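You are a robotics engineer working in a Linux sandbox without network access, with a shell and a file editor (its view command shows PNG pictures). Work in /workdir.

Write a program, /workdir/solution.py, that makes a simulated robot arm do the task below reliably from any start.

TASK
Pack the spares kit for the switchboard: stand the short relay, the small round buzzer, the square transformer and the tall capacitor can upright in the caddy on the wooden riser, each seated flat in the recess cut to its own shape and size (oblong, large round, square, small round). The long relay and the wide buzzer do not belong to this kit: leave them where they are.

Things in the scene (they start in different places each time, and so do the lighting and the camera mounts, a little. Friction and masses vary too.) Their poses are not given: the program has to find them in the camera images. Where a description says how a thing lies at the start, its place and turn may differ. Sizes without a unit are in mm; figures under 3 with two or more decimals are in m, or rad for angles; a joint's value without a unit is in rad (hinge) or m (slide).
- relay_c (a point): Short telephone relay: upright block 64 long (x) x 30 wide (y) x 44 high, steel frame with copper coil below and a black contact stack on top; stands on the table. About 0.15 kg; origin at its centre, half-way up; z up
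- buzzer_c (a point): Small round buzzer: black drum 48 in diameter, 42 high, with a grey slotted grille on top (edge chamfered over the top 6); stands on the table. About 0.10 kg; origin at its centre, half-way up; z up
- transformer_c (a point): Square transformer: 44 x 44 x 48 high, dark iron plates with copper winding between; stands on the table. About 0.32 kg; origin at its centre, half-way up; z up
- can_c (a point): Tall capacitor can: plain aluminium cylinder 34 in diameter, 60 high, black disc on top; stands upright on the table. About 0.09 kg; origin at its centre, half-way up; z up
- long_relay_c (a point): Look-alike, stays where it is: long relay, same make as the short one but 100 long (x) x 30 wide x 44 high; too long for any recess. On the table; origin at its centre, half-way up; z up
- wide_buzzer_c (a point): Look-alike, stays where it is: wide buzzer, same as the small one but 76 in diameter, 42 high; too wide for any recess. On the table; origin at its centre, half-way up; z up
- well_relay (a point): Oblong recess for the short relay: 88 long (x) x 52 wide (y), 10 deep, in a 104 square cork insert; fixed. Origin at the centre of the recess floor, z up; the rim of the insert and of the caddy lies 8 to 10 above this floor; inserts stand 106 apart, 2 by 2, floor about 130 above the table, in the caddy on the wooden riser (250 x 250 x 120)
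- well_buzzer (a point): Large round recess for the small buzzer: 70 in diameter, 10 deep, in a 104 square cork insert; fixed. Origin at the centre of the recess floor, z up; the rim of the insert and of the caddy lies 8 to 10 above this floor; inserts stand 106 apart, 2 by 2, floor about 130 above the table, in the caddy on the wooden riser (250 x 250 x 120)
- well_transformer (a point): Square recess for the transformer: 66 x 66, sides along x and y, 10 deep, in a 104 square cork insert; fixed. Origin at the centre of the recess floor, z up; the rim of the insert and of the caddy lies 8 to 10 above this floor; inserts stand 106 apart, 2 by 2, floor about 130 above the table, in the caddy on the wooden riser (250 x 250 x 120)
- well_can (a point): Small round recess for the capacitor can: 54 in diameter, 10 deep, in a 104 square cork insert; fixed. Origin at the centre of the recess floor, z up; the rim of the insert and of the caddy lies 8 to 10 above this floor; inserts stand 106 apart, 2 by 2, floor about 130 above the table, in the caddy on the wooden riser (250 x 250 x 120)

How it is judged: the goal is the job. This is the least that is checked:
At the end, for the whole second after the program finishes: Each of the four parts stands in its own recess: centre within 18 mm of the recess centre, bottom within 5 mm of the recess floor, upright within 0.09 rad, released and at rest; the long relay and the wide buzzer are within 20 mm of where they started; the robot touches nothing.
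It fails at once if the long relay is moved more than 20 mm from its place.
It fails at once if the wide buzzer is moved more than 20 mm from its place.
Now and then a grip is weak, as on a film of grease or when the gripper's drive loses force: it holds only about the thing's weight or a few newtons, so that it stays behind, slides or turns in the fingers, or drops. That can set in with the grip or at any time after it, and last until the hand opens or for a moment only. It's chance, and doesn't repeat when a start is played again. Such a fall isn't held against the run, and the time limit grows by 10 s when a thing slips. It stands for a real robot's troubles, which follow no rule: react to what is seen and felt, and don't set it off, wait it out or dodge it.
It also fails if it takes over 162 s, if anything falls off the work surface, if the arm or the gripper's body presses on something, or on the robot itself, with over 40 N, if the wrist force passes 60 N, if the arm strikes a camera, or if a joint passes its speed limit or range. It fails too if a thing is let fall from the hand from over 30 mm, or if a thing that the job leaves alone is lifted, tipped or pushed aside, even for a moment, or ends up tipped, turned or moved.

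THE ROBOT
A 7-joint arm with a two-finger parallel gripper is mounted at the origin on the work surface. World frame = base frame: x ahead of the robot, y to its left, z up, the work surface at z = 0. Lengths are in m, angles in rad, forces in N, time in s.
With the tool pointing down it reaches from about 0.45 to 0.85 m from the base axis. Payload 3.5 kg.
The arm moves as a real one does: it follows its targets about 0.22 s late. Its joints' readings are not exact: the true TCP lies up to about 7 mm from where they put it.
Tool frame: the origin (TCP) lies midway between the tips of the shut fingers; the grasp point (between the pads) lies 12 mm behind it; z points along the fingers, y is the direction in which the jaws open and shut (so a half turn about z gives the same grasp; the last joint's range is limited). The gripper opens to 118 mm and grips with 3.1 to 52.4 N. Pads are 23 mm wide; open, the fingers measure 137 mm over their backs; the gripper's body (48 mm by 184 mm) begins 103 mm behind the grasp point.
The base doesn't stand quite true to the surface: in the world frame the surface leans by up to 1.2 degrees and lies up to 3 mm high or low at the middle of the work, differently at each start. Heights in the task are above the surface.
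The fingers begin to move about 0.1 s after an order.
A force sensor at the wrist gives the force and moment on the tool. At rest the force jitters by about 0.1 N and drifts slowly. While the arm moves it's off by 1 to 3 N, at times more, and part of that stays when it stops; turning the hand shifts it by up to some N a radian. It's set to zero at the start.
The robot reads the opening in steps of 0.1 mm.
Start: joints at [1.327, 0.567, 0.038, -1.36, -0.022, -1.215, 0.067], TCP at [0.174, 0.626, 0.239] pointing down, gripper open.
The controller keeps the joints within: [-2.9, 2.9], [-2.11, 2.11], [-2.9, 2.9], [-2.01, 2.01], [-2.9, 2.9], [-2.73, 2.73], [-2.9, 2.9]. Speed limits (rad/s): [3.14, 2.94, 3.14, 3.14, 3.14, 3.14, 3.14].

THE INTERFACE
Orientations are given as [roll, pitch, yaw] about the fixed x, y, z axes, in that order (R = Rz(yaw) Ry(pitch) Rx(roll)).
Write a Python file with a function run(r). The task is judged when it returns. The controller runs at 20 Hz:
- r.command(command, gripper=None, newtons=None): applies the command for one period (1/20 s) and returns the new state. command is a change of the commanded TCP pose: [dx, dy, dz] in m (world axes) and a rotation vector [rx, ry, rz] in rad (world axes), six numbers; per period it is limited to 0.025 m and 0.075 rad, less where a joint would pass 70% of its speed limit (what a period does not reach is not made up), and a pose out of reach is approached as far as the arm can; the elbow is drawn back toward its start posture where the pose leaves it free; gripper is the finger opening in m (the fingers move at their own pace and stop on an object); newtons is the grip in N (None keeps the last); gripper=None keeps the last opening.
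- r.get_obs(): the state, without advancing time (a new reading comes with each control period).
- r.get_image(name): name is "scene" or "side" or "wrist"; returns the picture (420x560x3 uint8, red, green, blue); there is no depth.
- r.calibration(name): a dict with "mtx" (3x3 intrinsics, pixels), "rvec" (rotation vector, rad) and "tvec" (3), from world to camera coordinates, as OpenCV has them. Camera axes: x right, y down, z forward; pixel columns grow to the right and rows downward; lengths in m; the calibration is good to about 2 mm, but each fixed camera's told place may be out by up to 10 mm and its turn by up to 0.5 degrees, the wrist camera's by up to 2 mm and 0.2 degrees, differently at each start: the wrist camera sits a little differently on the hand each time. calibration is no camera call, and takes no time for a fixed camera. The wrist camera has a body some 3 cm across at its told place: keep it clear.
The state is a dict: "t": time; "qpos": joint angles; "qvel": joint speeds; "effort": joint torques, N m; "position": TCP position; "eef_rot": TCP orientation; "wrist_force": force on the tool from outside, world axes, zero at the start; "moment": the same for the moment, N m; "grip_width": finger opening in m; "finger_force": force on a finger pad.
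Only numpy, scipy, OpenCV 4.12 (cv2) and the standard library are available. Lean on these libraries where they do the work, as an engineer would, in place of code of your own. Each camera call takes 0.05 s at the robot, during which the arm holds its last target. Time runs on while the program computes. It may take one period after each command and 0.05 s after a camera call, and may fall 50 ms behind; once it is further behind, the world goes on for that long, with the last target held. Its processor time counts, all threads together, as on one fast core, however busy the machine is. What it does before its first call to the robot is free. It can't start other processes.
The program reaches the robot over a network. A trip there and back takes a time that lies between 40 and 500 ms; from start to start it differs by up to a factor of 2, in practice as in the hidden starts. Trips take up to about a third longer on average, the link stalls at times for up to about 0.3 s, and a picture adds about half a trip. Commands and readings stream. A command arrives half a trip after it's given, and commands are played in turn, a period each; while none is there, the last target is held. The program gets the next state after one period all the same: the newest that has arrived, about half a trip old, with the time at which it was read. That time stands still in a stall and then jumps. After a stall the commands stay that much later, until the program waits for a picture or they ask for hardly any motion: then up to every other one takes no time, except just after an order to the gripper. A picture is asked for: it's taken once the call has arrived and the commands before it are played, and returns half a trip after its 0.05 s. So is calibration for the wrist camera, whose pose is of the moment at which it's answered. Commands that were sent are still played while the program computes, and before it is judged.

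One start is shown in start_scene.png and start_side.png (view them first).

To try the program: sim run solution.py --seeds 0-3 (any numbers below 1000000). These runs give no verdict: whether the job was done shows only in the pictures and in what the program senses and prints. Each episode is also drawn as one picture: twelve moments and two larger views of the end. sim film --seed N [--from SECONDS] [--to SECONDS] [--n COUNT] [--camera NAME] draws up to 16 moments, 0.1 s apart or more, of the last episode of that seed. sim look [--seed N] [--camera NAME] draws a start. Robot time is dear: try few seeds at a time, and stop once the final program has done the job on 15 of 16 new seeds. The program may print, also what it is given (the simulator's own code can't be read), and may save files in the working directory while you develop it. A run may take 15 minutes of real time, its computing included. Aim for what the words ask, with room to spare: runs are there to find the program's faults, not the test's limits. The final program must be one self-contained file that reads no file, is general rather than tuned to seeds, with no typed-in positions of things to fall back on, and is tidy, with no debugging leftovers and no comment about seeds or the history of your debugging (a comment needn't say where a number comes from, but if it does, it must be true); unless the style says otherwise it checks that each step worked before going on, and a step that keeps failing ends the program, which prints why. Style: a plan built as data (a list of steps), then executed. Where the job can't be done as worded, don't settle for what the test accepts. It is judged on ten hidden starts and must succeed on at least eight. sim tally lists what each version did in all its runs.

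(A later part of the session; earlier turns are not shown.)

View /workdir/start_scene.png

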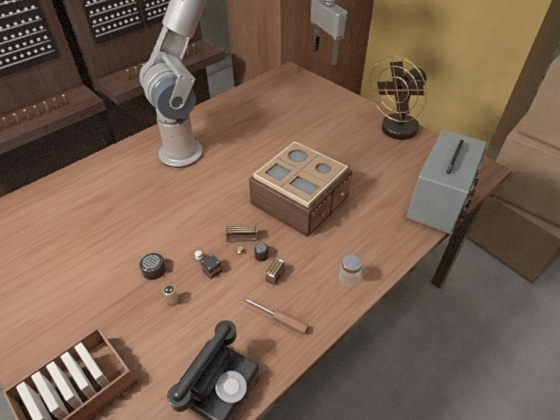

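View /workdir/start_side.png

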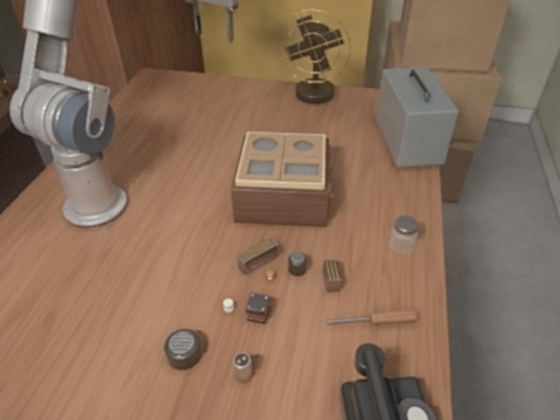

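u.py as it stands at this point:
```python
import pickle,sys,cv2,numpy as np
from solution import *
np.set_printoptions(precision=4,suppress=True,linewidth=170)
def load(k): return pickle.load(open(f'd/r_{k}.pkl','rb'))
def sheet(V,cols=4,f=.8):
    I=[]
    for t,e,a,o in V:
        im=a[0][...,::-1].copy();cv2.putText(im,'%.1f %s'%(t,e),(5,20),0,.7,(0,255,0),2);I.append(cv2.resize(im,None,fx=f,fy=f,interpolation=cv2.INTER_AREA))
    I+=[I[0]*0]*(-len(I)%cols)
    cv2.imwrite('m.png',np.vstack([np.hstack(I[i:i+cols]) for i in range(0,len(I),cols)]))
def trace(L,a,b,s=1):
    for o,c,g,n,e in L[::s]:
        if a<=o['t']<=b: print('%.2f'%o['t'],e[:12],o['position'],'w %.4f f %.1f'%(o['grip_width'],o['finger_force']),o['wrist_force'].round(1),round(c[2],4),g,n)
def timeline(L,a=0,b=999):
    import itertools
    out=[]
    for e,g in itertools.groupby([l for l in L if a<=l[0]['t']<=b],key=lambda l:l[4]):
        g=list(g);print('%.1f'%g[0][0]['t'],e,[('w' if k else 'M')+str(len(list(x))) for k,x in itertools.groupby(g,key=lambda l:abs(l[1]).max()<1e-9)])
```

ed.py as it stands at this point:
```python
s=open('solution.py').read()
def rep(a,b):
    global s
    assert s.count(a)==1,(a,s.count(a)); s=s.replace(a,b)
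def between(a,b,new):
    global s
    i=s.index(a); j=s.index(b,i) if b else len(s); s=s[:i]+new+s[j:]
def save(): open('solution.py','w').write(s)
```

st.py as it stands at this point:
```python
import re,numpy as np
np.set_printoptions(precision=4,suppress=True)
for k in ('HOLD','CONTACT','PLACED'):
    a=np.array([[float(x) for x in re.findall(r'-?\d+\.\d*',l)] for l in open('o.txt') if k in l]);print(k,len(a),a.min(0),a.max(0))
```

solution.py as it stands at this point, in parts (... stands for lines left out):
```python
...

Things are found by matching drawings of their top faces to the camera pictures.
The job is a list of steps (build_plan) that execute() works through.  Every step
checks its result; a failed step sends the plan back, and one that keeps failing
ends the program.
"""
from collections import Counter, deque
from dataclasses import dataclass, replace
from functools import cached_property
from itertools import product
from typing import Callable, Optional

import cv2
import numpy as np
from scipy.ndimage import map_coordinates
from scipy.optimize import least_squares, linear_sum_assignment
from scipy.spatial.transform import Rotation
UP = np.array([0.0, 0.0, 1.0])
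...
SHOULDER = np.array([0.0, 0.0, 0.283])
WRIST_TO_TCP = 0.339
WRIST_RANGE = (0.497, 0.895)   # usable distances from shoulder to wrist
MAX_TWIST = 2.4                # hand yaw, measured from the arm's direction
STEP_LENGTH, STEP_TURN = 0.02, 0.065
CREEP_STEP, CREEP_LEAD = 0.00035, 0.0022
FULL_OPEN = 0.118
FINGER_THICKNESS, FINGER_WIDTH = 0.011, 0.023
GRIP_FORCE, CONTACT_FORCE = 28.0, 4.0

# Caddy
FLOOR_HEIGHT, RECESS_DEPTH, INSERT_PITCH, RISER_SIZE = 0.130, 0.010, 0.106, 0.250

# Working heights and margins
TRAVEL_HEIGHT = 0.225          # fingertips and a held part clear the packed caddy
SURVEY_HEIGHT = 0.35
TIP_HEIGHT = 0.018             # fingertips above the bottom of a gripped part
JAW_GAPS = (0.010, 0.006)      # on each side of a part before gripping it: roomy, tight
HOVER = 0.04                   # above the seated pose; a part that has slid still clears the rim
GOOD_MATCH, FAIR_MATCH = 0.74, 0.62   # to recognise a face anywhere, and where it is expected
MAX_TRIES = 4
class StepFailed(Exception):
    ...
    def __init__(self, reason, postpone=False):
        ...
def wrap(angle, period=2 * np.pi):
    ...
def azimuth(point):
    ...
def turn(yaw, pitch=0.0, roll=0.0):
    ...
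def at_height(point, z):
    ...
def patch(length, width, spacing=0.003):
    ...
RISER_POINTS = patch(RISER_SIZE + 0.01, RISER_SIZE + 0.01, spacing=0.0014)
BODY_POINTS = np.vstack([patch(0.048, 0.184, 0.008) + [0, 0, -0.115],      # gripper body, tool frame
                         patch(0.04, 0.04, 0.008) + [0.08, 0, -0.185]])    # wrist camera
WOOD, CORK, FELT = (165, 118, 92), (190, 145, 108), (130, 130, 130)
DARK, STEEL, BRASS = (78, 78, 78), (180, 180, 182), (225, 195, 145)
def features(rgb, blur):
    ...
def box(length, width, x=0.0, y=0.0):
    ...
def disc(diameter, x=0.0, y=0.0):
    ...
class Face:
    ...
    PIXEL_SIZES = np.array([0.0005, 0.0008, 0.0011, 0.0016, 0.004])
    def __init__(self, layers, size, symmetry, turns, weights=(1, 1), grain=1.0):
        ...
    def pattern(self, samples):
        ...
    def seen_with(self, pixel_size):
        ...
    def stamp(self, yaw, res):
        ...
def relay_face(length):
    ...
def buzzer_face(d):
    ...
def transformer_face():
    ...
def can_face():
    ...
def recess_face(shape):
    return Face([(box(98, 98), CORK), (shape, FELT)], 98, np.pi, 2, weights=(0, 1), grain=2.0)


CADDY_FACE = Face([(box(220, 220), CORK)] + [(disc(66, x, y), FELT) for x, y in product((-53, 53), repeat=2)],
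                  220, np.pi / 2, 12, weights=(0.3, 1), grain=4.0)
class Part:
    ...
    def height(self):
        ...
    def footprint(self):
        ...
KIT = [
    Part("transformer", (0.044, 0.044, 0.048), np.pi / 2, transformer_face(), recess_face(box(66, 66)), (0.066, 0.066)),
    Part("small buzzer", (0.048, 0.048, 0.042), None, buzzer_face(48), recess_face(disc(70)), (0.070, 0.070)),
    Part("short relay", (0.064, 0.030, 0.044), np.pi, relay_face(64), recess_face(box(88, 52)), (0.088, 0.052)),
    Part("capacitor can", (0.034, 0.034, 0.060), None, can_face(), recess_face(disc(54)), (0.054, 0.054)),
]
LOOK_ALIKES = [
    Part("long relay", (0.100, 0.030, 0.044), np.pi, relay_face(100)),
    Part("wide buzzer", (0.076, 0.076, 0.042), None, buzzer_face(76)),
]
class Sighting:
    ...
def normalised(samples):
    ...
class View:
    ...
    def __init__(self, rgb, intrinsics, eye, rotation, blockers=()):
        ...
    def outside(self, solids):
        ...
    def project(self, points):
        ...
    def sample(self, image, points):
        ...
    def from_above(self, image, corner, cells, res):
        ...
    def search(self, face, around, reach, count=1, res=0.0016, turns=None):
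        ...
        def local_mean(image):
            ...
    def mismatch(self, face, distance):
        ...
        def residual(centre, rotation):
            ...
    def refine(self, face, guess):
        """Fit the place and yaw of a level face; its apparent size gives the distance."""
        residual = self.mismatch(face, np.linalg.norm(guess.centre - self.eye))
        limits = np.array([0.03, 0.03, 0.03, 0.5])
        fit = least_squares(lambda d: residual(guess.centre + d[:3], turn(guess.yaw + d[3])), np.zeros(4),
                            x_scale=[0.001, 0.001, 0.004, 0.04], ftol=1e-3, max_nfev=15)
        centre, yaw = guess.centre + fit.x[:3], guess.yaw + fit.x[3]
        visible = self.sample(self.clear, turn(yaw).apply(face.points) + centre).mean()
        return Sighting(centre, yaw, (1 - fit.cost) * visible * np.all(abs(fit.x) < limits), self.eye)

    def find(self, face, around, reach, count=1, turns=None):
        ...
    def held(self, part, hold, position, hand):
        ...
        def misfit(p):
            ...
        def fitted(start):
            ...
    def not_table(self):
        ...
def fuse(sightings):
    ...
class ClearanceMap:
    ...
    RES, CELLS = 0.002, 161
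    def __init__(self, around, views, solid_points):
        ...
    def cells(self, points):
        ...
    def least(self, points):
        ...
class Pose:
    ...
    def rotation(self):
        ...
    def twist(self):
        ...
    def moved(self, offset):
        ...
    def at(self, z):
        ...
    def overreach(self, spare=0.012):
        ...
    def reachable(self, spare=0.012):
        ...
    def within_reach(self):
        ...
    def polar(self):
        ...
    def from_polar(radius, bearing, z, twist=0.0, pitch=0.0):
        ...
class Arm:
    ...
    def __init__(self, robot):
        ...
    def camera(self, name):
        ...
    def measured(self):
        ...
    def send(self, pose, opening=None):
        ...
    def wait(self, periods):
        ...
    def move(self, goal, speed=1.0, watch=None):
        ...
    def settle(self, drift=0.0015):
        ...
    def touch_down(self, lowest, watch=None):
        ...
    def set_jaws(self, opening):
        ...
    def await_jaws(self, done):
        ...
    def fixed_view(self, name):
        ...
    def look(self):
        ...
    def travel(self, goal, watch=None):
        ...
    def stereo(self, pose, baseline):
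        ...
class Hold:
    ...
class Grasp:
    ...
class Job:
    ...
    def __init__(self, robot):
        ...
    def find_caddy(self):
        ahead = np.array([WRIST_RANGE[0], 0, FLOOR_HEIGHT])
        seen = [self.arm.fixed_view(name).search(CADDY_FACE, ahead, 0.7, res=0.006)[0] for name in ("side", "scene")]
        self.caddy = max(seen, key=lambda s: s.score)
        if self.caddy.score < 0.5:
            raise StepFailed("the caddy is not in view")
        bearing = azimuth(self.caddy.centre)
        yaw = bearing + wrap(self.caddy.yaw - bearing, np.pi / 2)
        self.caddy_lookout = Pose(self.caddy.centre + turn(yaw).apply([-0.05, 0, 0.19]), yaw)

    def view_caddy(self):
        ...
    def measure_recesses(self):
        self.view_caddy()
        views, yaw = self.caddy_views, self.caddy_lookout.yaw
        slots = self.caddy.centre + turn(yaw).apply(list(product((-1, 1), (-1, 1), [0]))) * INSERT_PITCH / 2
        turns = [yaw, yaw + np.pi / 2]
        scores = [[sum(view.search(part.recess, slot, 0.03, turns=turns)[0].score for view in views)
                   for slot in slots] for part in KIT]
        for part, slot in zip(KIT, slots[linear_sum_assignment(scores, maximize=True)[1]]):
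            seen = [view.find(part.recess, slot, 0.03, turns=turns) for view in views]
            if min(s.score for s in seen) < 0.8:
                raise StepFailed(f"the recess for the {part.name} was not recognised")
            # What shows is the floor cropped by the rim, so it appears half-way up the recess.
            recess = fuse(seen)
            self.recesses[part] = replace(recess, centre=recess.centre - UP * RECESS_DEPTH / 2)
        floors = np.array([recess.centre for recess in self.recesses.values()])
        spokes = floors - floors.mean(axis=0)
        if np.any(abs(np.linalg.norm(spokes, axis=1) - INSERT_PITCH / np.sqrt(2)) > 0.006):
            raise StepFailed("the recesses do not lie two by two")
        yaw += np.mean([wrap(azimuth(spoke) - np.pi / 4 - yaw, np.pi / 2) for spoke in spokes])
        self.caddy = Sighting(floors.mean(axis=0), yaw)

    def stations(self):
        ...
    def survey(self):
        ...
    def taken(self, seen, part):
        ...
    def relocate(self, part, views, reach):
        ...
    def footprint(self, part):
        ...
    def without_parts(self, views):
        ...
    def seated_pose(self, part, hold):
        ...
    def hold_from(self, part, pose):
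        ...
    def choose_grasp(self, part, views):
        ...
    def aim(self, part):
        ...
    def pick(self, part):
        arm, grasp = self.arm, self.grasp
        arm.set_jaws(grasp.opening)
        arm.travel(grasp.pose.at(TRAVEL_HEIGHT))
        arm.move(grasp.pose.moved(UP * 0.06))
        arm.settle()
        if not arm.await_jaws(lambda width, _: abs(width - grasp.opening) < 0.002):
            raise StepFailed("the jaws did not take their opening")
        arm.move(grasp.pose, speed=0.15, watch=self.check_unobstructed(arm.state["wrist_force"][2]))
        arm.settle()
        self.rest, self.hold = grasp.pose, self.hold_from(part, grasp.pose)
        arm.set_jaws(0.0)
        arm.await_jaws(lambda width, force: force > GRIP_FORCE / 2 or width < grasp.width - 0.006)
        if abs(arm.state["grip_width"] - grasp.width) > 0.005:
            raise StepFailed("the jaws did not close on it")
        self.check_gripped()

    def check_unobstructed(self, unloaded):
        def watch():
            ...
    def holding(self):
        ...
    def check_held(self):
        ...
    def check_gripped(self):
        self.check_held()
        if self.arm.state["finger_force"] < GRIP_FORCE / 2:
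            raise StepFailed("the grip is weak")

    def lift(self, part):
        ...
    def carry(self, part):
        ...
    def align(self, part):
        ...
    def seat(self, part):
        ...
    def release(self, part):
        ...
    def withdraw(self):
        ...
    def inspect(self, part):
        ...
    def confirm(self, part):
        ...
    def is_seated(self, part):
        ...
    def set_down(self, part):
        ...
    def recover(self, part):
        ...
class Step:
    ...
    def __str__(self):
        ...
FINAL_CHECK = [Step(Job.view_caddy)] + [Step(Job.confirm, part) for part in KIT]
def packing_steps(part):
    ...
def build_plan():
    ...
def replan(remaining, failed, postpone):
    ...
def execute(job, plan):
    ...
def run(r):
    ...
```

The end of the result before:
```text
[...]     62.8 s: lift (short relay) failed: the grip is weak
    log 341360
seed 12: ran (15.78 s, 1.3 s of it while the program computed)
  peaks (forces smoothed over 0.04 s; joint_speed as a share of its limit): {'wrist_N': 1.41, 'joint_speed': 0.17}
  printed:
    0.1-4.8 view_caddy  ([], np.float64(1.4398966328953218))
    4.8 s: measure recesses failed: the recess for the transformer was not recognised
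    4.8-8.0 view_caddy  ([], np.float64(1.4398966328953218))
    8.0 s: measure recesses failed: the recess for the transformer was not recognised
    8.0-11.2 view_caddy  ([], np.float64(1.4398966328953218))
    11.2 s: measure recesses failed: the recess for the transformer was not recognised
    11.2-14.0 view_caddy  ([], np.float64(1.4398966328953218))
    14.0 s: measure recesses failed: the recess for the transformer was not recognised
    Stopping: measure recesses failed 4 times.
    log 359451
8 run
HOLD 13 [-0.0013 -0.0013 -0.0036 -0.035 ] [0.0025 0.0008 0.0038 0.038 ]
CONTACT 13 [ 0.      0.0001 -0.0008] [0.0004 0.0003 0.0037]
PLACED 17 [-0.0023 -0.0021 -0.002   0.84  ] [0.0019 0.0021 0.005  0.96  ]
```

```bash
cd /workdir; sed -i 's/^from dataclasses/from contextlib import suppress\nfrom dataclasses/' solution.py; wc -l solution.py; python3 -m pyflakes solution.py; python3 -c "
from u import *
W=[]
for k in (377562,391432,359451):
  V,L=load(k);W+=V[:4]
  print([View(*v[2]).search(CADDY_FACE,np.array([.497,0,.13]),.7,res=.006)[0] for v in V[:2]])
sheet(W)
for k in (377404,346440,406311,341360):
  V,L=load(k);print(k);trace(L[-9:],0,999)
"
```

View /workdir/m.png

```text
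922 solution.py
[Sighting(centre=array([0.449, 0.408, 0.13 ]), yaw=np.float64(1.4398966328953218), score=0.8308610320091248, eye=array([ 0.6893, -0.8748,  0.8689])), Sighting(centre=array([0.443, 0.414, 0.13 ]), yaw=np.float64(1.4398966328953218), score=0.7997134923934937, eye=array([ 1.1898, -0.6716,  1.0206]))]
[Sighting(centre=array([0.539, 0.318, 0.13 ]), yaw=np.float64(0.1308996938995747), score=0.8175824880599976, eye=array([ 0.7411, -0.8345,  0.8811])), Sighting(centre=array([0.539, 0.318, 0.13 ]), yaw=np.float64(0.1308996938995747), score=0.8160024881362915, eye=array([ 1.2252, -0.6245,  1.0307]))]
[Sighting(centre=array([0.491, 0.222, 0.13 ]), yaw=np.float64(1.4398966328953218), score=0.8226085305213928, eye=array([ 0.6867, -0.8288,  0.9039])), Sighting(centre=array([0.515, 0.204, 0.13 ]), yaw=np.float64(1.4398966328953218), score=0.7834880948066711, eye=array([ 1.198 , -0.6218,  1.0729]))]
377404
80.13 pick capacit [ 0.4461 -0.3532  0.0223] w 0.0540 f 0.0 [ 0.1 -0.4  0.2] 0.0 None 28.0
80.18 pick capacit [ 0.4461 -0.3532  0.0222] w 0.0523 f 0.0 [ 0.1 -0.3  0.2] 0.0 None 28.0
80.23 pick capacit [ 0.4461 -0.3532  0.0222] w 0.0446 f 0.0 [ 0.  -0.3  0.2] 0.0 None 28.0
80.28 pick capacit [ 0.4461 -0.3531  0.0221] w 0.0344 f 1.7 [1.7 2.4 2. ] 0.0 None 28.0
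80.33 pick capacit [ 0.4461 -0.3531  0.0221] w 0.0335 f 28.0 [-0.2 -0.5  1.7] 0.0 None 28.0
80.38 lift capacit [ 0.4461 -0.3532  0.0221] w 0.0335 f 28.0 [-0.2 -0.4  1.6] 0.0001 None 28.0
80.43 lift capacit [ 0.4462 -0.3531  0.0221] w 0.0335 f 28.0 [-0.2 -0.4  1.5] 0.0004 None 28.0
80.48 lift capacit [ 0.4461 -0.3532  0.0221] w 0.0335 f 28.0 [-0.1 -0.6  0.2] 0.001 None 28.0
80.53 lift capacit [ 0.4461 -0.3532  0.0221] w 0.0338 f 11.0 [-0.3 -0.4  0.3] 0.0018 None 28.0
346440
60.73 lift short r [ 0.5492 -0.1449  0.0144] w 0.0299 f 27.9 [-0.1  1.5  2.9] 0.0001 None 28.0
60.78 lift short r [ 0.5492 -0.1449  0.0143] w 0.0299 f 27.9 [-0.4  1.7  4. ] 0.0004 None 28.0
60.83 lift short r [ 0.5492 -0.1449  0.0143] w 0.0299 f 27.9 [-0.6  1.8  4.7] 0.001 None 28.0
60.88 lift short r [ 0.5492 -0.145   0.0143] w 0.0299 f 27.9 [-0.4  1.5  5. ] 0.0018 None 28.0
60.93 lift short r [ 0.5492 -0.145   0.0143] w 0.0299 f 27.9 [-0.6  2.2  6. ] 0.0029 None 28.0
60.98 lift short r [ 0.5493 -0.145   0.0143] w 0.0299 f 27.9 [-1.   2.2  6.9] 0.0039 None 28.0
61.03 lift short r [ 0.5493 -0.145   0.0143] w 0.0299 f 27.9 [-0.7  2.3  7.1] 0.0047 None 28.0
61.08 lift short r [ 0.5493 -0.1451  0.0143] w 0.0299 f 27.9 [1.4 1.  0.9] 0.0052 None 28.0
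61.13 lift short r [ 0.5492 -0.1451  0.0143] w 0.0300 f 8.8 [ 0.5  0.9 -0.9] 0.0052 None 28.0
406311
61.90 pick short r [ 0.6389 -0.1937  0.0126] w 0.0407 f 0.0 [ 0.2 -0.1  0.1] 0.0 None 28.0
61.95 pick short r [ 0.6388 -0.1938  0.0126] w 0.0304 f 0.0 [ 0.2 -1.1 -0.6] 0.0 None 28.0
62.00 pick short r [ 0.6389 -0.1938  0.0126] w 0.0299 f 27.9 [-0.2 -0.1  1.5] 0.0 None 28.0
62.05 lift short r [ 0.6389 -0.1938  0.0126] w 0.0299 f 27.9 [-0.6  0.2  2.2] 0.0001 None 28.0
62.10 lift short r [ 0.6389 -0.1938  0.0126] w 0.0299 f 27.9 [-0.6  0.1  2.4] 0.0004 None 28.0
62.15 lift short r [ 0.6389 -0.1937  0.0126] w 0.0299 f 27.9 [-0.7  0.3  2.8] 0.001 None 28.0
62.20 lift short r [ 0.6389 -0.1938  0.0126] w 0.0299 f 27.9 [-0.7  0.   3.3] 0.0018 None 28.0
62.25 lift short r [ 0.639  -0.1938  0.0125] w 0.0299 f 14.1 [ 0.1 -0.4  1. ] 0.0029 None 28.0
62.30 lift short r [ 0.639  -0.1938  0.0125] w 0.0299 f 12.5 [-0.2 -0.2  1. ] 0.0039 None 28.0
341360
62.42 lift short r [ 0.4348 -0.1085  0.0401] w 0.0299 f 28.0 [-0.5  0.3  0.2] 0.0001 None 28.0
62.48 lift short r [ 0.4355 -0.1087  0.044 ] w 0.0299 f 28.0 [-0.3 -0.3 -0.6] 0.0003 None 28.0
62.52 lift short r [ 0.4359 -0.1088  0.0469] w 0.0299 f 28.0 [-0.7  0.4 -1.2] 0.0013 None 28.0
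62.58 lift short r [ 0.4361 -0.1087  0.0488] w 0.0299 f 28.0 [-0.6  0.8 -1. ] 0.0033 None 28.0
62.62 lift short r [ 0.4362 -0.1087  0.0501] w 0.0299 f 28.0 [-0.   0.8 -1.1] 0.0062 None 28.0
62.67 lift short r [ 0.4361 -0.1087  0.0509] w 0.0299 f 28.0 [ 0.5  0.9 -1.4] 0.0096 None 28.0
62.73 lift short r [ 0.436  -0.1086  0.0516] w 0.0299 f 28.0 [-0.   0.5 -1.2] 0.0131 None 28.0
62.77 lift short r [ 0.4359 -0.1085  0.053 ] w 0.0299 f 28.0 [ 0.3  0.5 -1.9] 0.016 None 28.0
62.83 lift short r [ 0.4357 -0.1085  0.0557] w 0.0299 f 12.5 [-0.1  0.9 -1.3] 0.018 None 28.0
```

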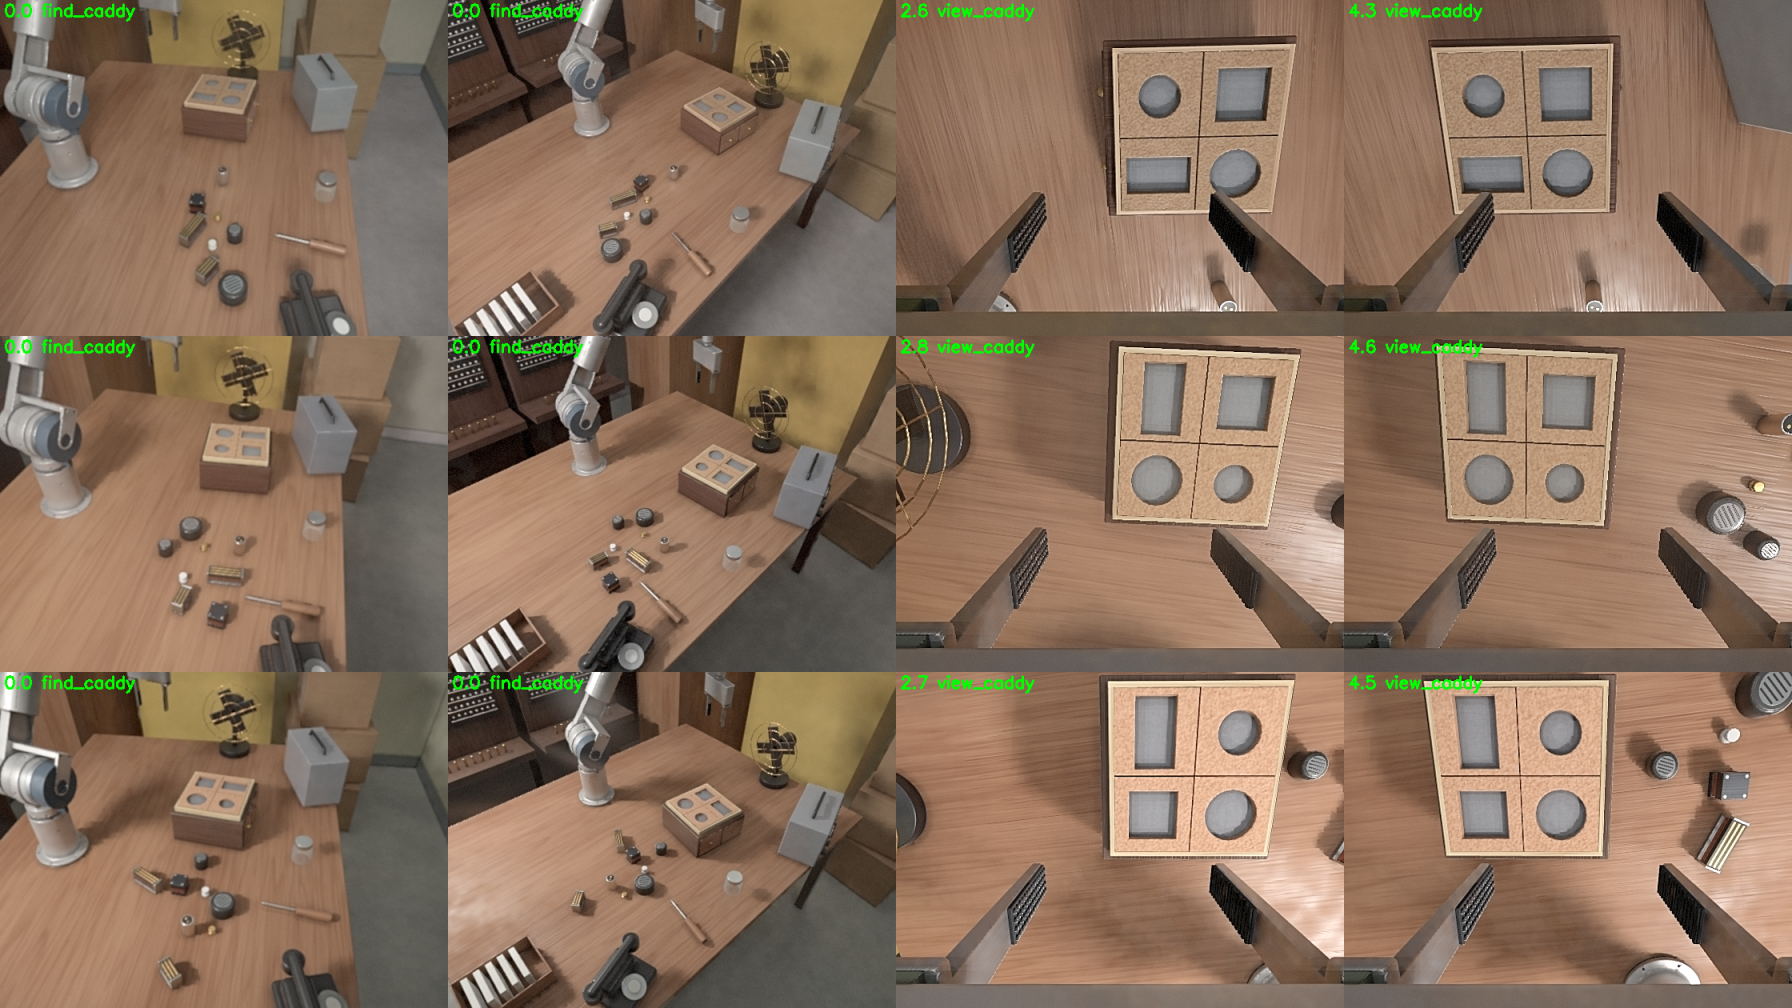

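```bash
cd /workdir; python3 -c "
from u import *
for k,p,c,y in ((391432,KIT[2],[.585,.378,.13],.13),(359451,KIT[0],[.445,.281,.13],-.13)):
  V,L=load(k)
  for v in V[2:4]:
    v=View(*v[2]);g=v.search(p.recess,np.array(c),.03,turns=[y,y+1.571])[0];print(g,v.refine(p.recess,g))
    g=v.search(p.recess,np.array(c),.05,turns=[y,y+1.571])[0];print(g,v.refine(p.recess,g))
I=[]
for k in (391432,377562,361812):
  V,L=load(k)
  for v in V[:2]:
    v=View(*v[2]);im=cv2.resize(v.rgb,None,fx=3,fy=3,interpolation=cv2.INTER_CUBIC)
    for y,col in ((.55,(255,0,0)),(.6,(0,255,0)),(.65,(0,0,255))):
      for u in v.project(np.array([[x,y,z] for x in (.4,.5,.6) for z in (0,.24)])): cv2.circle(im,np.int32(u*3+1),3,col,-1)
    u=int(v.project(np.array([[.5,.62,.15]]))[0,0]*3);I.append(im[:520,u-250:u+250])
cv2.imwrite('m.png',np.vstack([np.hstack(I[::2]),np.hstack(I[1::2])])[...,::-1])
"
```

View /workdir/m.png

```text
Sighting(centre=array([0.5994, 0.3588, 0.13  ]), yaw=0.13, score=0.9770693182945251, eye=array([0.5567, 0.4078, 0.5059])) Sighting(centre=array([0.6019, 0.3555, 0.1045]), yaw=np.float64(0.09084926525246337), score=np.float64(0.9773741838297278), eye=array([0.5567, 0.4078, 0.5059]))
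Sighting(centre=array([0.5994, 0.3588, 0.13  ]), yaw=0.13, score=0.9770693182945251, eye=array([0.5567, 0.4078, 0.5059])) Sighting(centre=array([0.6019, 0.3555, 0.1045]), yaw=np.float64(0.09084926525246337), score=np.float64(0.9773741838297278), eye=array([0.5567, 0.4078, 0.5059]))
Sighting(centre=array([0.5994, 0.3588, 0.13  ]), yaw=0.13, score=0.9643003940582275, eye=array([0.5776, 0.249 , 0.5054])) Sighting(centre=array([0.6023, 0.3686, 0.0945]), yaw=np.float64(0.08608862663484465), score=np.float64(0.0), eye=array([0.5776, 0.249 , 0.5054]))
Sighting(centre=array([0.5994, 0.3588, 0.13  ]), yaw=0.13, score=0.9643003940582275, eye=array([0.5776, 0.249 , 0.5054])) Sighting(centre=array([0.6023, 0.3686, 0.0945]), yaw=np.float64(0.08608862663484465), score=np.float64(0.0), eye=array([0.5776, 0.249 , 0.5054]))
Sighting(centre=array([0.4578, 0.2682, 0.13  ]), yaw=1.4409999999999998, score=0.978145182132721, eye=array([0.5311, 0.3041, 0.5053])) Sighting(centre=array([0.4539, 0.2666, 0.1068]), yaw=np.float64(1.4359899236822327), score=np.float64(0.9859352218864829), eye=array([0.5311, 0.3041, 0.5053]))
Sighting(centre=array([0.4578, 0.2682, 0.13  ]), yaw=1.4409999999999998, score=0.978145182132721, eye=array([0.5311, 0.3041, 0.5053])) Sighting(centre=array([0.4539, 0.2666, 0.1068]), yaw=np.float64(1.4359899236822327), score=np.float64(0.9859352218864829), eye=array([0.5311, 0.3041, 0.5053]))
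Sighting(centre=array([0.4594, 0.2682, 0.13  ]), yaw=1.4409999999999998, score=0.9691416025161743, eye=array([0.5103, 0.1454, 0.5053])) Sighting(centre=array([0.4546, 0.2793, 0.0984]), yaw=np.float64(1.4438419560718718), score=np.float64(0.0), eye=array([0.5103, 0.1454, 0.5053]))
Sighting(centre=array([0.4594, 0.2682, 0.13  ]), yaw=1.4409999999999998, score=0.9691416025161743, eye=array([0.5103, 0.1454, 0.5053])) Sighting(centre=array([0.4546, 0.2793, 0.0984]), yaw=np.float64(1.4438419560718718), score=np.float64(0.0), eye=array([0.5103, 0.1454, 0.5053]))
```

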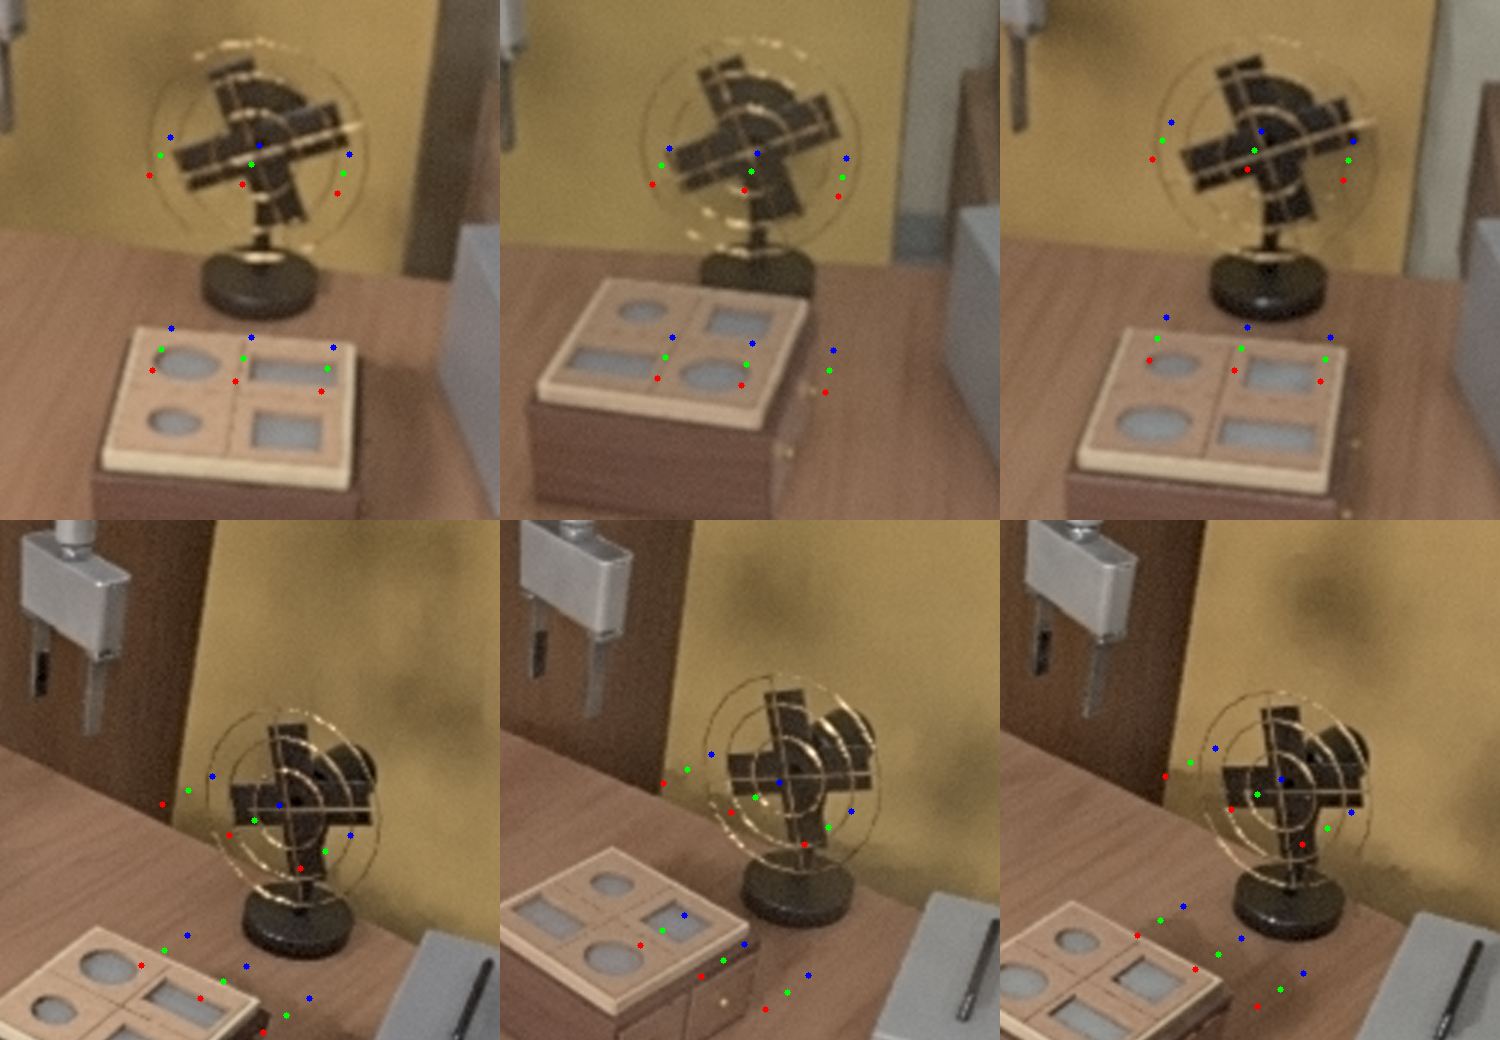

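```bash
cd /workdir; cat > p5.py <<'E'
from ed import *
rep("limits = np.array([0.03, 0.03, 0.03, 0.5])","limits = np.array([0.03, 0.03, 0.05, np.inf])")
rep('''    return Face([(box(98, 98), CORK), (shape, FELT)], 98,''','''    """An insert; its rim hides a little of the floor."""
    return Face([(box(98, 98), CORK), (lambda u, v: shape(1.05 * u, 1.05 * v), FELT)],
                98,''')
rep('''        self.caddy = max(seen, key=lambda s: s.score)
        if''','''        self.centre_on_caddy(seen)

    def centre_on_caddy(self, seen):
        self.caddy = max(seen, key=lambda s: s.score)
        if''')
rep("[-0.05, 0, 0.19]","[-0.06, 0, 0.24]")
rep('''        self.view_caddy()
        views, yaw = self.caddy_views, self.caddy_lookout.yaw
''','''        self.view_caddy()
        views = self.caddy_views
        self.centre_on_caddy([view.search(CADDY_FACE, self.caddy.centre, 0.08, res=0.004)[0] for view in views])
        yaw = self.caddy_lookout.yaw
''')
rep("GRIP_FORCE, CONTACT_FORCE = 28.0, 4.0","GRIP_FORCE, FIRM_FORCE, CONTACT_FORCE = 28.0, 20.0, 4.0")
rep("force > GRIP_FORCE / 2","force > FIRM_FORCE")
rep("< GRIP_FORCE / 2","< FIRM_FORCE")
save()
E
python3 p5.py; python3 -c "
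from u import *
import glob
for f in glob.glob('d/r_*'):
  V,L=pickle.load(open(f,'rb'));j=Job.__new__(Job);j.recesses={}
  j.centre_on_caddy([View(*v[2]).search(CADDY_FACE,np.array([.497,0,.13]),.7,res=.006)[0] for v in V[:2]]);c=j.caddy.centre
  j.caddy_views=[View(*v[2]) for v in V[2:4]];j.view_caddy=lambda:0
  try: j.measure_recesses();print(j.caddy.centre-c,np.array([s.score for s in j.recesses.values()]),np.array([s.centre[2] for s in j.recesses.values()]))
  except StepFailed as e: print(f,e)
"; cat solution.py dbg_tail.py > dbg.py; cat > go.sh <<'E'
cat solution.py dbg_tail.py $2 > dbg.py; sim run dbg.py --seeds $1 > o.txt; grep -v -e HOLD -e CONTACT -e PLACED -e view_caddy -e printed o.txt | sed 's/(forces smoothed.*limit)//' | cut -c1-170; python3 st.py
E
sh go.sh 6-12
```

```text
[ 0.0129 -0.0164 -0.0048] [0.9876 0.9849 0.9833 0.9877] [0.1257 0.125  0.1231 0.127 ]
[ 0.0153 -0.0292  0.0038] [0.9938 0.9884 0.9671 0.9945] [0.1353 0.1342 0.1318 0.1339]
[ 0.0087 -0.0381 -0.    ] [0.9913 0.9935 0.9846 0.9935] [0.1288 0.131  0.1295 0.1306]
[-0.0069  0.0001 -0.0032] [0.9918 0.9903 0.9916 0.9933] [0.1276 0.1262 0.1274 0.1262]
[-0.0083 -0.019  -0.0007] [0.9911 0.9934 0.9876 0.993 ] [0.1295 0.1291 0.1293 0.1292]
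[ 0.0132 -0.0124 -0.0029] [0.9883 0.9913 0.9882 0.9937] [0.1254 0.1274 0.1269 0.1287]
[ 0.018  -0.0212 -0.0023] [0.9879 0.9893 0.9849 0.9928] [0.1284 0.1295 0.1274 0.1255]
[-0.0002 -0.0131 -0.0075] [0.9913 0.9927 0.9899 0.9945] [0.1233 0.121  0.1241 0.1217]
[ 0.0008 -0.0111 -0.0013] [0.9886 0.9866 0.986  0.9896] [0.1291 0.1283 0.1304 0.1268]
[ 0.0121 -0.0241  0.0008] [0.9888 0.9884 0.9839 0.9942] [0.1309 0.1311 0.1306 0.1305]
[ 0.0014 -0.001  -0.0013] [0.9931 0.9921 0.9891 0.9946] [0.1277 0.1297 0.1291 0.1284]
[ 0.011  -0.0175  0.0037] [0.988  0.99   0.9895 0.9926] [0.1334 0.1325 0.1342 0.1348]
seed 6: ran (98.91 s, 5.92 s of it while the program computed)
  peaks : {'wrist_N': 19.24, 'joint_speed': 0.42}
    4.7-13.7 survey  ([('long re', 0.97), ('wide bu', 0.92), ('short r', 0.96), ('transfo', 0.95), ('capacit', 0.93), ('small b', 0.88)], 3)
    13.7-20.1 aim transformer (array([ 0.5521, -0.4193,  0.0182, -1.5581,  0.    ]), 0.044, np.float32(0.026), 0.96)
    35.3-39.0 aim small buzzer (array([ 0.6515,  0.0131,  0.0179, -0.0174,  0.    ]), 0.048, np.float32(0.041), 0.89)
    53.4-57.7 aim short relay (array([ 0.5684, -0.2067,  0.0158,  0.9024,  0.    ]), 0.03, np.float32(0.026), 0.91)
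    73.7-78.7 aim capacitor can (array([ 0.5688, -0.6703,  0.0214, -0.0082,  0.    ]), 0.034, np.float32(0.034), 0.95)
    Kit packed: all four parts were seen seated in their recesses.
    log 377404
seed 7: ran (99.67 s, 5.61 s of it while the program computed)
  peaks : {'wrist_N': 15.53, 'joint_speed': 0.39}
    4.8-13.3 survey  ([('long re', 0.98), ('short r', 0.97), ('wide bu', 0.86), ('capacit', 0.96), ('transfo', 0.94), ('small b', 0.88)], 3)
    13.3-18.9 aim transformer (array([ 0.4776, -0.2195,  0.0146, -1.3236,  0.28  ]), 0.044, np.float32(0.026), 0.95)
    35.6-40.1 aim small buzzer (array([ 0.6294, -0.3275,  0.0167,  0.1281,  0.    ]), 0.048, np.float32(0.025), 0.88)
    55.6-60.4 aim short relay (array([ 0.636 , -0.5517,  0.0123,  0.0478,  0.    ]), 0.064, np.float32(0.033), 0.95)
    75.7-79.9 aim capacitor can (array([0.5256, 0.0367, 0.02  , 0.0327, 0.    ]), 0.034, np.float32(0.11), 0.96)
    Kit packed: all four parts were seen seated in their recesses.
    log 377562
seed 8: ran (130.19 s, 6.35 s of it while the program computed)
  peaks : {'wrist_N': 22.96, 'joint_speed': 0.28}
    4.3-12.9 survey  ([('long re', 0.97), ('wide bu', 0.88), ('short r', 0.96), ('transfo', 0.94), ('capacit', 0.94), ('small b', 0.86)], 3)
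    12.9-19.0 aim transformer (array([ 0.432 , -0.5342,  0.0195,  0.7419,  0.32  ]), 0.044, np.float32(0.076), 0.96)
    34.0-38.6 aim small buzzer (array([ 0.6292, -0.4707,  0.0168,  0.3869,  0.08  ]), 0.048, np.float32(0.022), 0.91)
    43.1 s: lift (small buzzer) failed: the grip is weak
    67.3-71.1 aim small buzzer (array([ 0.6287, -0.4713,  0.0161,  0.3741,  0.08  ]), 0.048, np.float32(0.021), 0.91)
    86.2-90.5 aim short relay (array([ 0.5678, -0.2588,  0.0134, -0.9936,  0.    ]), 0.03, np.float32(0.027), 0.93)
    106.0-110.0 aim capacitor can (array([ 0.4879, -0.2624,  0.0171, -0.739 ,  0.08  ]), 0.034, np.float32(0.02), 0.95)
    Kit packed: all four parts were seen seated in their recesses.
    log 346440
seed 9: ran (163.48 s, 6.11 s of it while the program computed)
  peaks : {'wrist_N': 15.37, 'joint_speed': 0.27}
    4.9-12.8 survey  ([('long re', 0.96), ('wide bu', 0.87), ('transfo', 0.95), ('short r', 0.93), ('capacit', 0.92), ('small b', 0.79)], 3)
    12.8-18.3 aim transformer (array([ 0.7034, -0.5022,  0.016 ,  0.4072,  0.    ]), 0.044, np.float32(0.04), 0.95)
    22.7 s: lift (transformer) failed: the grip is weak
    46.8-50.4 aim transformer (array([ 0.7034, -0.504 ,  0.0167,  0.4089,  0.    ]), 0.044, np.float32(0.04), 0.95)
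    66.2-70.7 aim small buzzer (array([ 0.4377, -0.3437,  0.0216, -0.0511,  0.2   ]), 0.048, np.float32(0.026), 0.87)
    85.2-90.1 aim short relay (array([ 0.5998, -0.5435,  0.0139, -1.1937,  0.    ]), 0.03, np.float32(0.048), 0.92)
    107.1-111.4 aim capacitor can (array([ 0.6391, -0.1543,  0.0166,  0.0245,  0.    ]), 0.034, np.float32(0.057), 0.94)
    115.8 s: lift (capacitor can) failed: the grip is weak
    140.0-143.6 aim capacitor can (array([ 0.6386, -0.1558,  0.0151,  0.0426,  0.    ]), 0.034, np.float32(0.056), 0.94)
    Kit packed: all four parts were seen seated in their recesses.
    log 391432
seed 10: ran (96.7 s, 5.02 s of it while the program computed)
  peaks : {'wrist_N': 21.55, 'joint_speed': 0.27}
    5.1-12.8 survey  ([('long re', 0.96), ('wide bu', 0.87), ('short r', 0.97), ('capacit', 0.96), ('transfo', 0.93), ('small b', 0.9)], 3)
    12.8-18.9 aim transformer (array([ 0.4994, -0.673 ,  0.0178, -0.2057,  0.04  ]), 0.044, np.float32(0.112), 0.96)
    34.5-38.4 aim small buzzer (array([ 0.5982, -0.1799,  0.0179,  0.0282,  0.    ]), 0.048, np.float32(0.029), 0.89)
    52.7-57.0 aim short relay (array([ 0.6674, -0.2948,  0.0116, -0.4466,  0.    ]), 0.03, np.float32(0.043), 0.95)
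    72.1-76.5 aim capacitor can (array([ 0.5089, -0.2563,  0.0171, -0.0846,  0.    ]), 0.034, np.float32(0.046), 0.97)
    Kit packed: all four parts were seen seated in their recesses.
    log 406311
seed 11: ran (95.32 s, 5.22 s of it while the program computed)
  peaks : {'wrist_N': 21.97, 'joint_speed': 0.32}
    4.6-12.6 survey  ([('long re', 0.95), ('capacit', 0.95), ('short r', 0.94), ('wide bu', 0.84), ('transfo', 0.93), ('small b', 0.86)], 3)
    12.6-18.5 aim transformer (array([ 0.7096, -0.1635,  0.0118,  0.8991,  0.16  ]), 0.044, np.float32(0.046), 0.96)
    34.0-37.8 aim small buzzer (array([ 0.6635, -0.2535,  0.0141, -0.0676,  0.    ]), 0.048, np.float32(0.07), 0.83)
    52.6-56.7 aim short relay (array([ 0.4499, -0.2459,  0.0114, -1.0941,  0.32  ]), 0.03, np.float32(0.044), 0.95)
    71.4-75.5 aim capacitor can (array([ 0.615 , -0.482 ,  0.0152,  0.035 ,  0.    ]), 0.034, np.float32(0.027), 0.94)
    Kit packed: all four parts were seen seated in their recesses.
    log 341360
seed 12: ran (98.7 s, 5.47 s of it while the program computed)
  peaks : {'wrist_N': 19.84, 'joint_speed': 0.28}
    4.9-15.2 survey  ([('long re', 0.95), ('wide bu', 0.91), ('capacit', 0.95), ('short r', 0.96), ('transfo', 0.94), ('small b', 0.86)], 4)
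    15.2-21.3 aim transformer (array([ 0.4579, -0.2727,  0.0202,  0.1855,  0.16  ]), 0.044, np.float32(0.042), 0.96)
    35.7-39.7 aim small buzzer (array([ 0.4874, -0.0268,  0.0177, -1.0745,  0.12  ]), 0.048, np.float32(0.028), 0.87)
    53.9-58.8 aim short relay (array([ 0.6301, -0.6977,  0.0196, -0.1389,  0.    ]), 0.03, np.float32(0.084), 0.91)
    74.6-79.2 aim capacitor can (array([ 0.5684, -0.497 ,  0.0223,  0.0268,  0.    ]), 0.034, np.float32(0.036), 0.96)
    Kit packed: all four parts were seen seated in their recesses.
    log 359451
seed 6 drawn, picture: /workdir/pics/film_30_6.png
seed 7 drawn, picture: /workdir/pics/film_30_7.png
seed 8 drawn, picture: /workdir/pics/film_30_8.png
seed 9 drawn, picture: /workdir/pics/film_30_9.png
seed 10 drawn, picture: /workdir/pics/film_30_10.png
seed 11 drawn, picture: /workdir/pics/film_30_11.png
seed 12 drawn, picture: /workdir/pics/film_30_12.png
7 run
HOLD 28 [-0.0019 -0.0015 -0.0037 -0.044 ] [0.0027 0.0009 0.0059 0.046 ]
CONTACT 28 [-0.0001 -0.     -0.0034] [0.0014 0.0008 0.0043]
PLACED 56 [-0.001  -0.0028 -0.0039  0.81  ] [0.003  0.002  0.0063 0.97  ]
```

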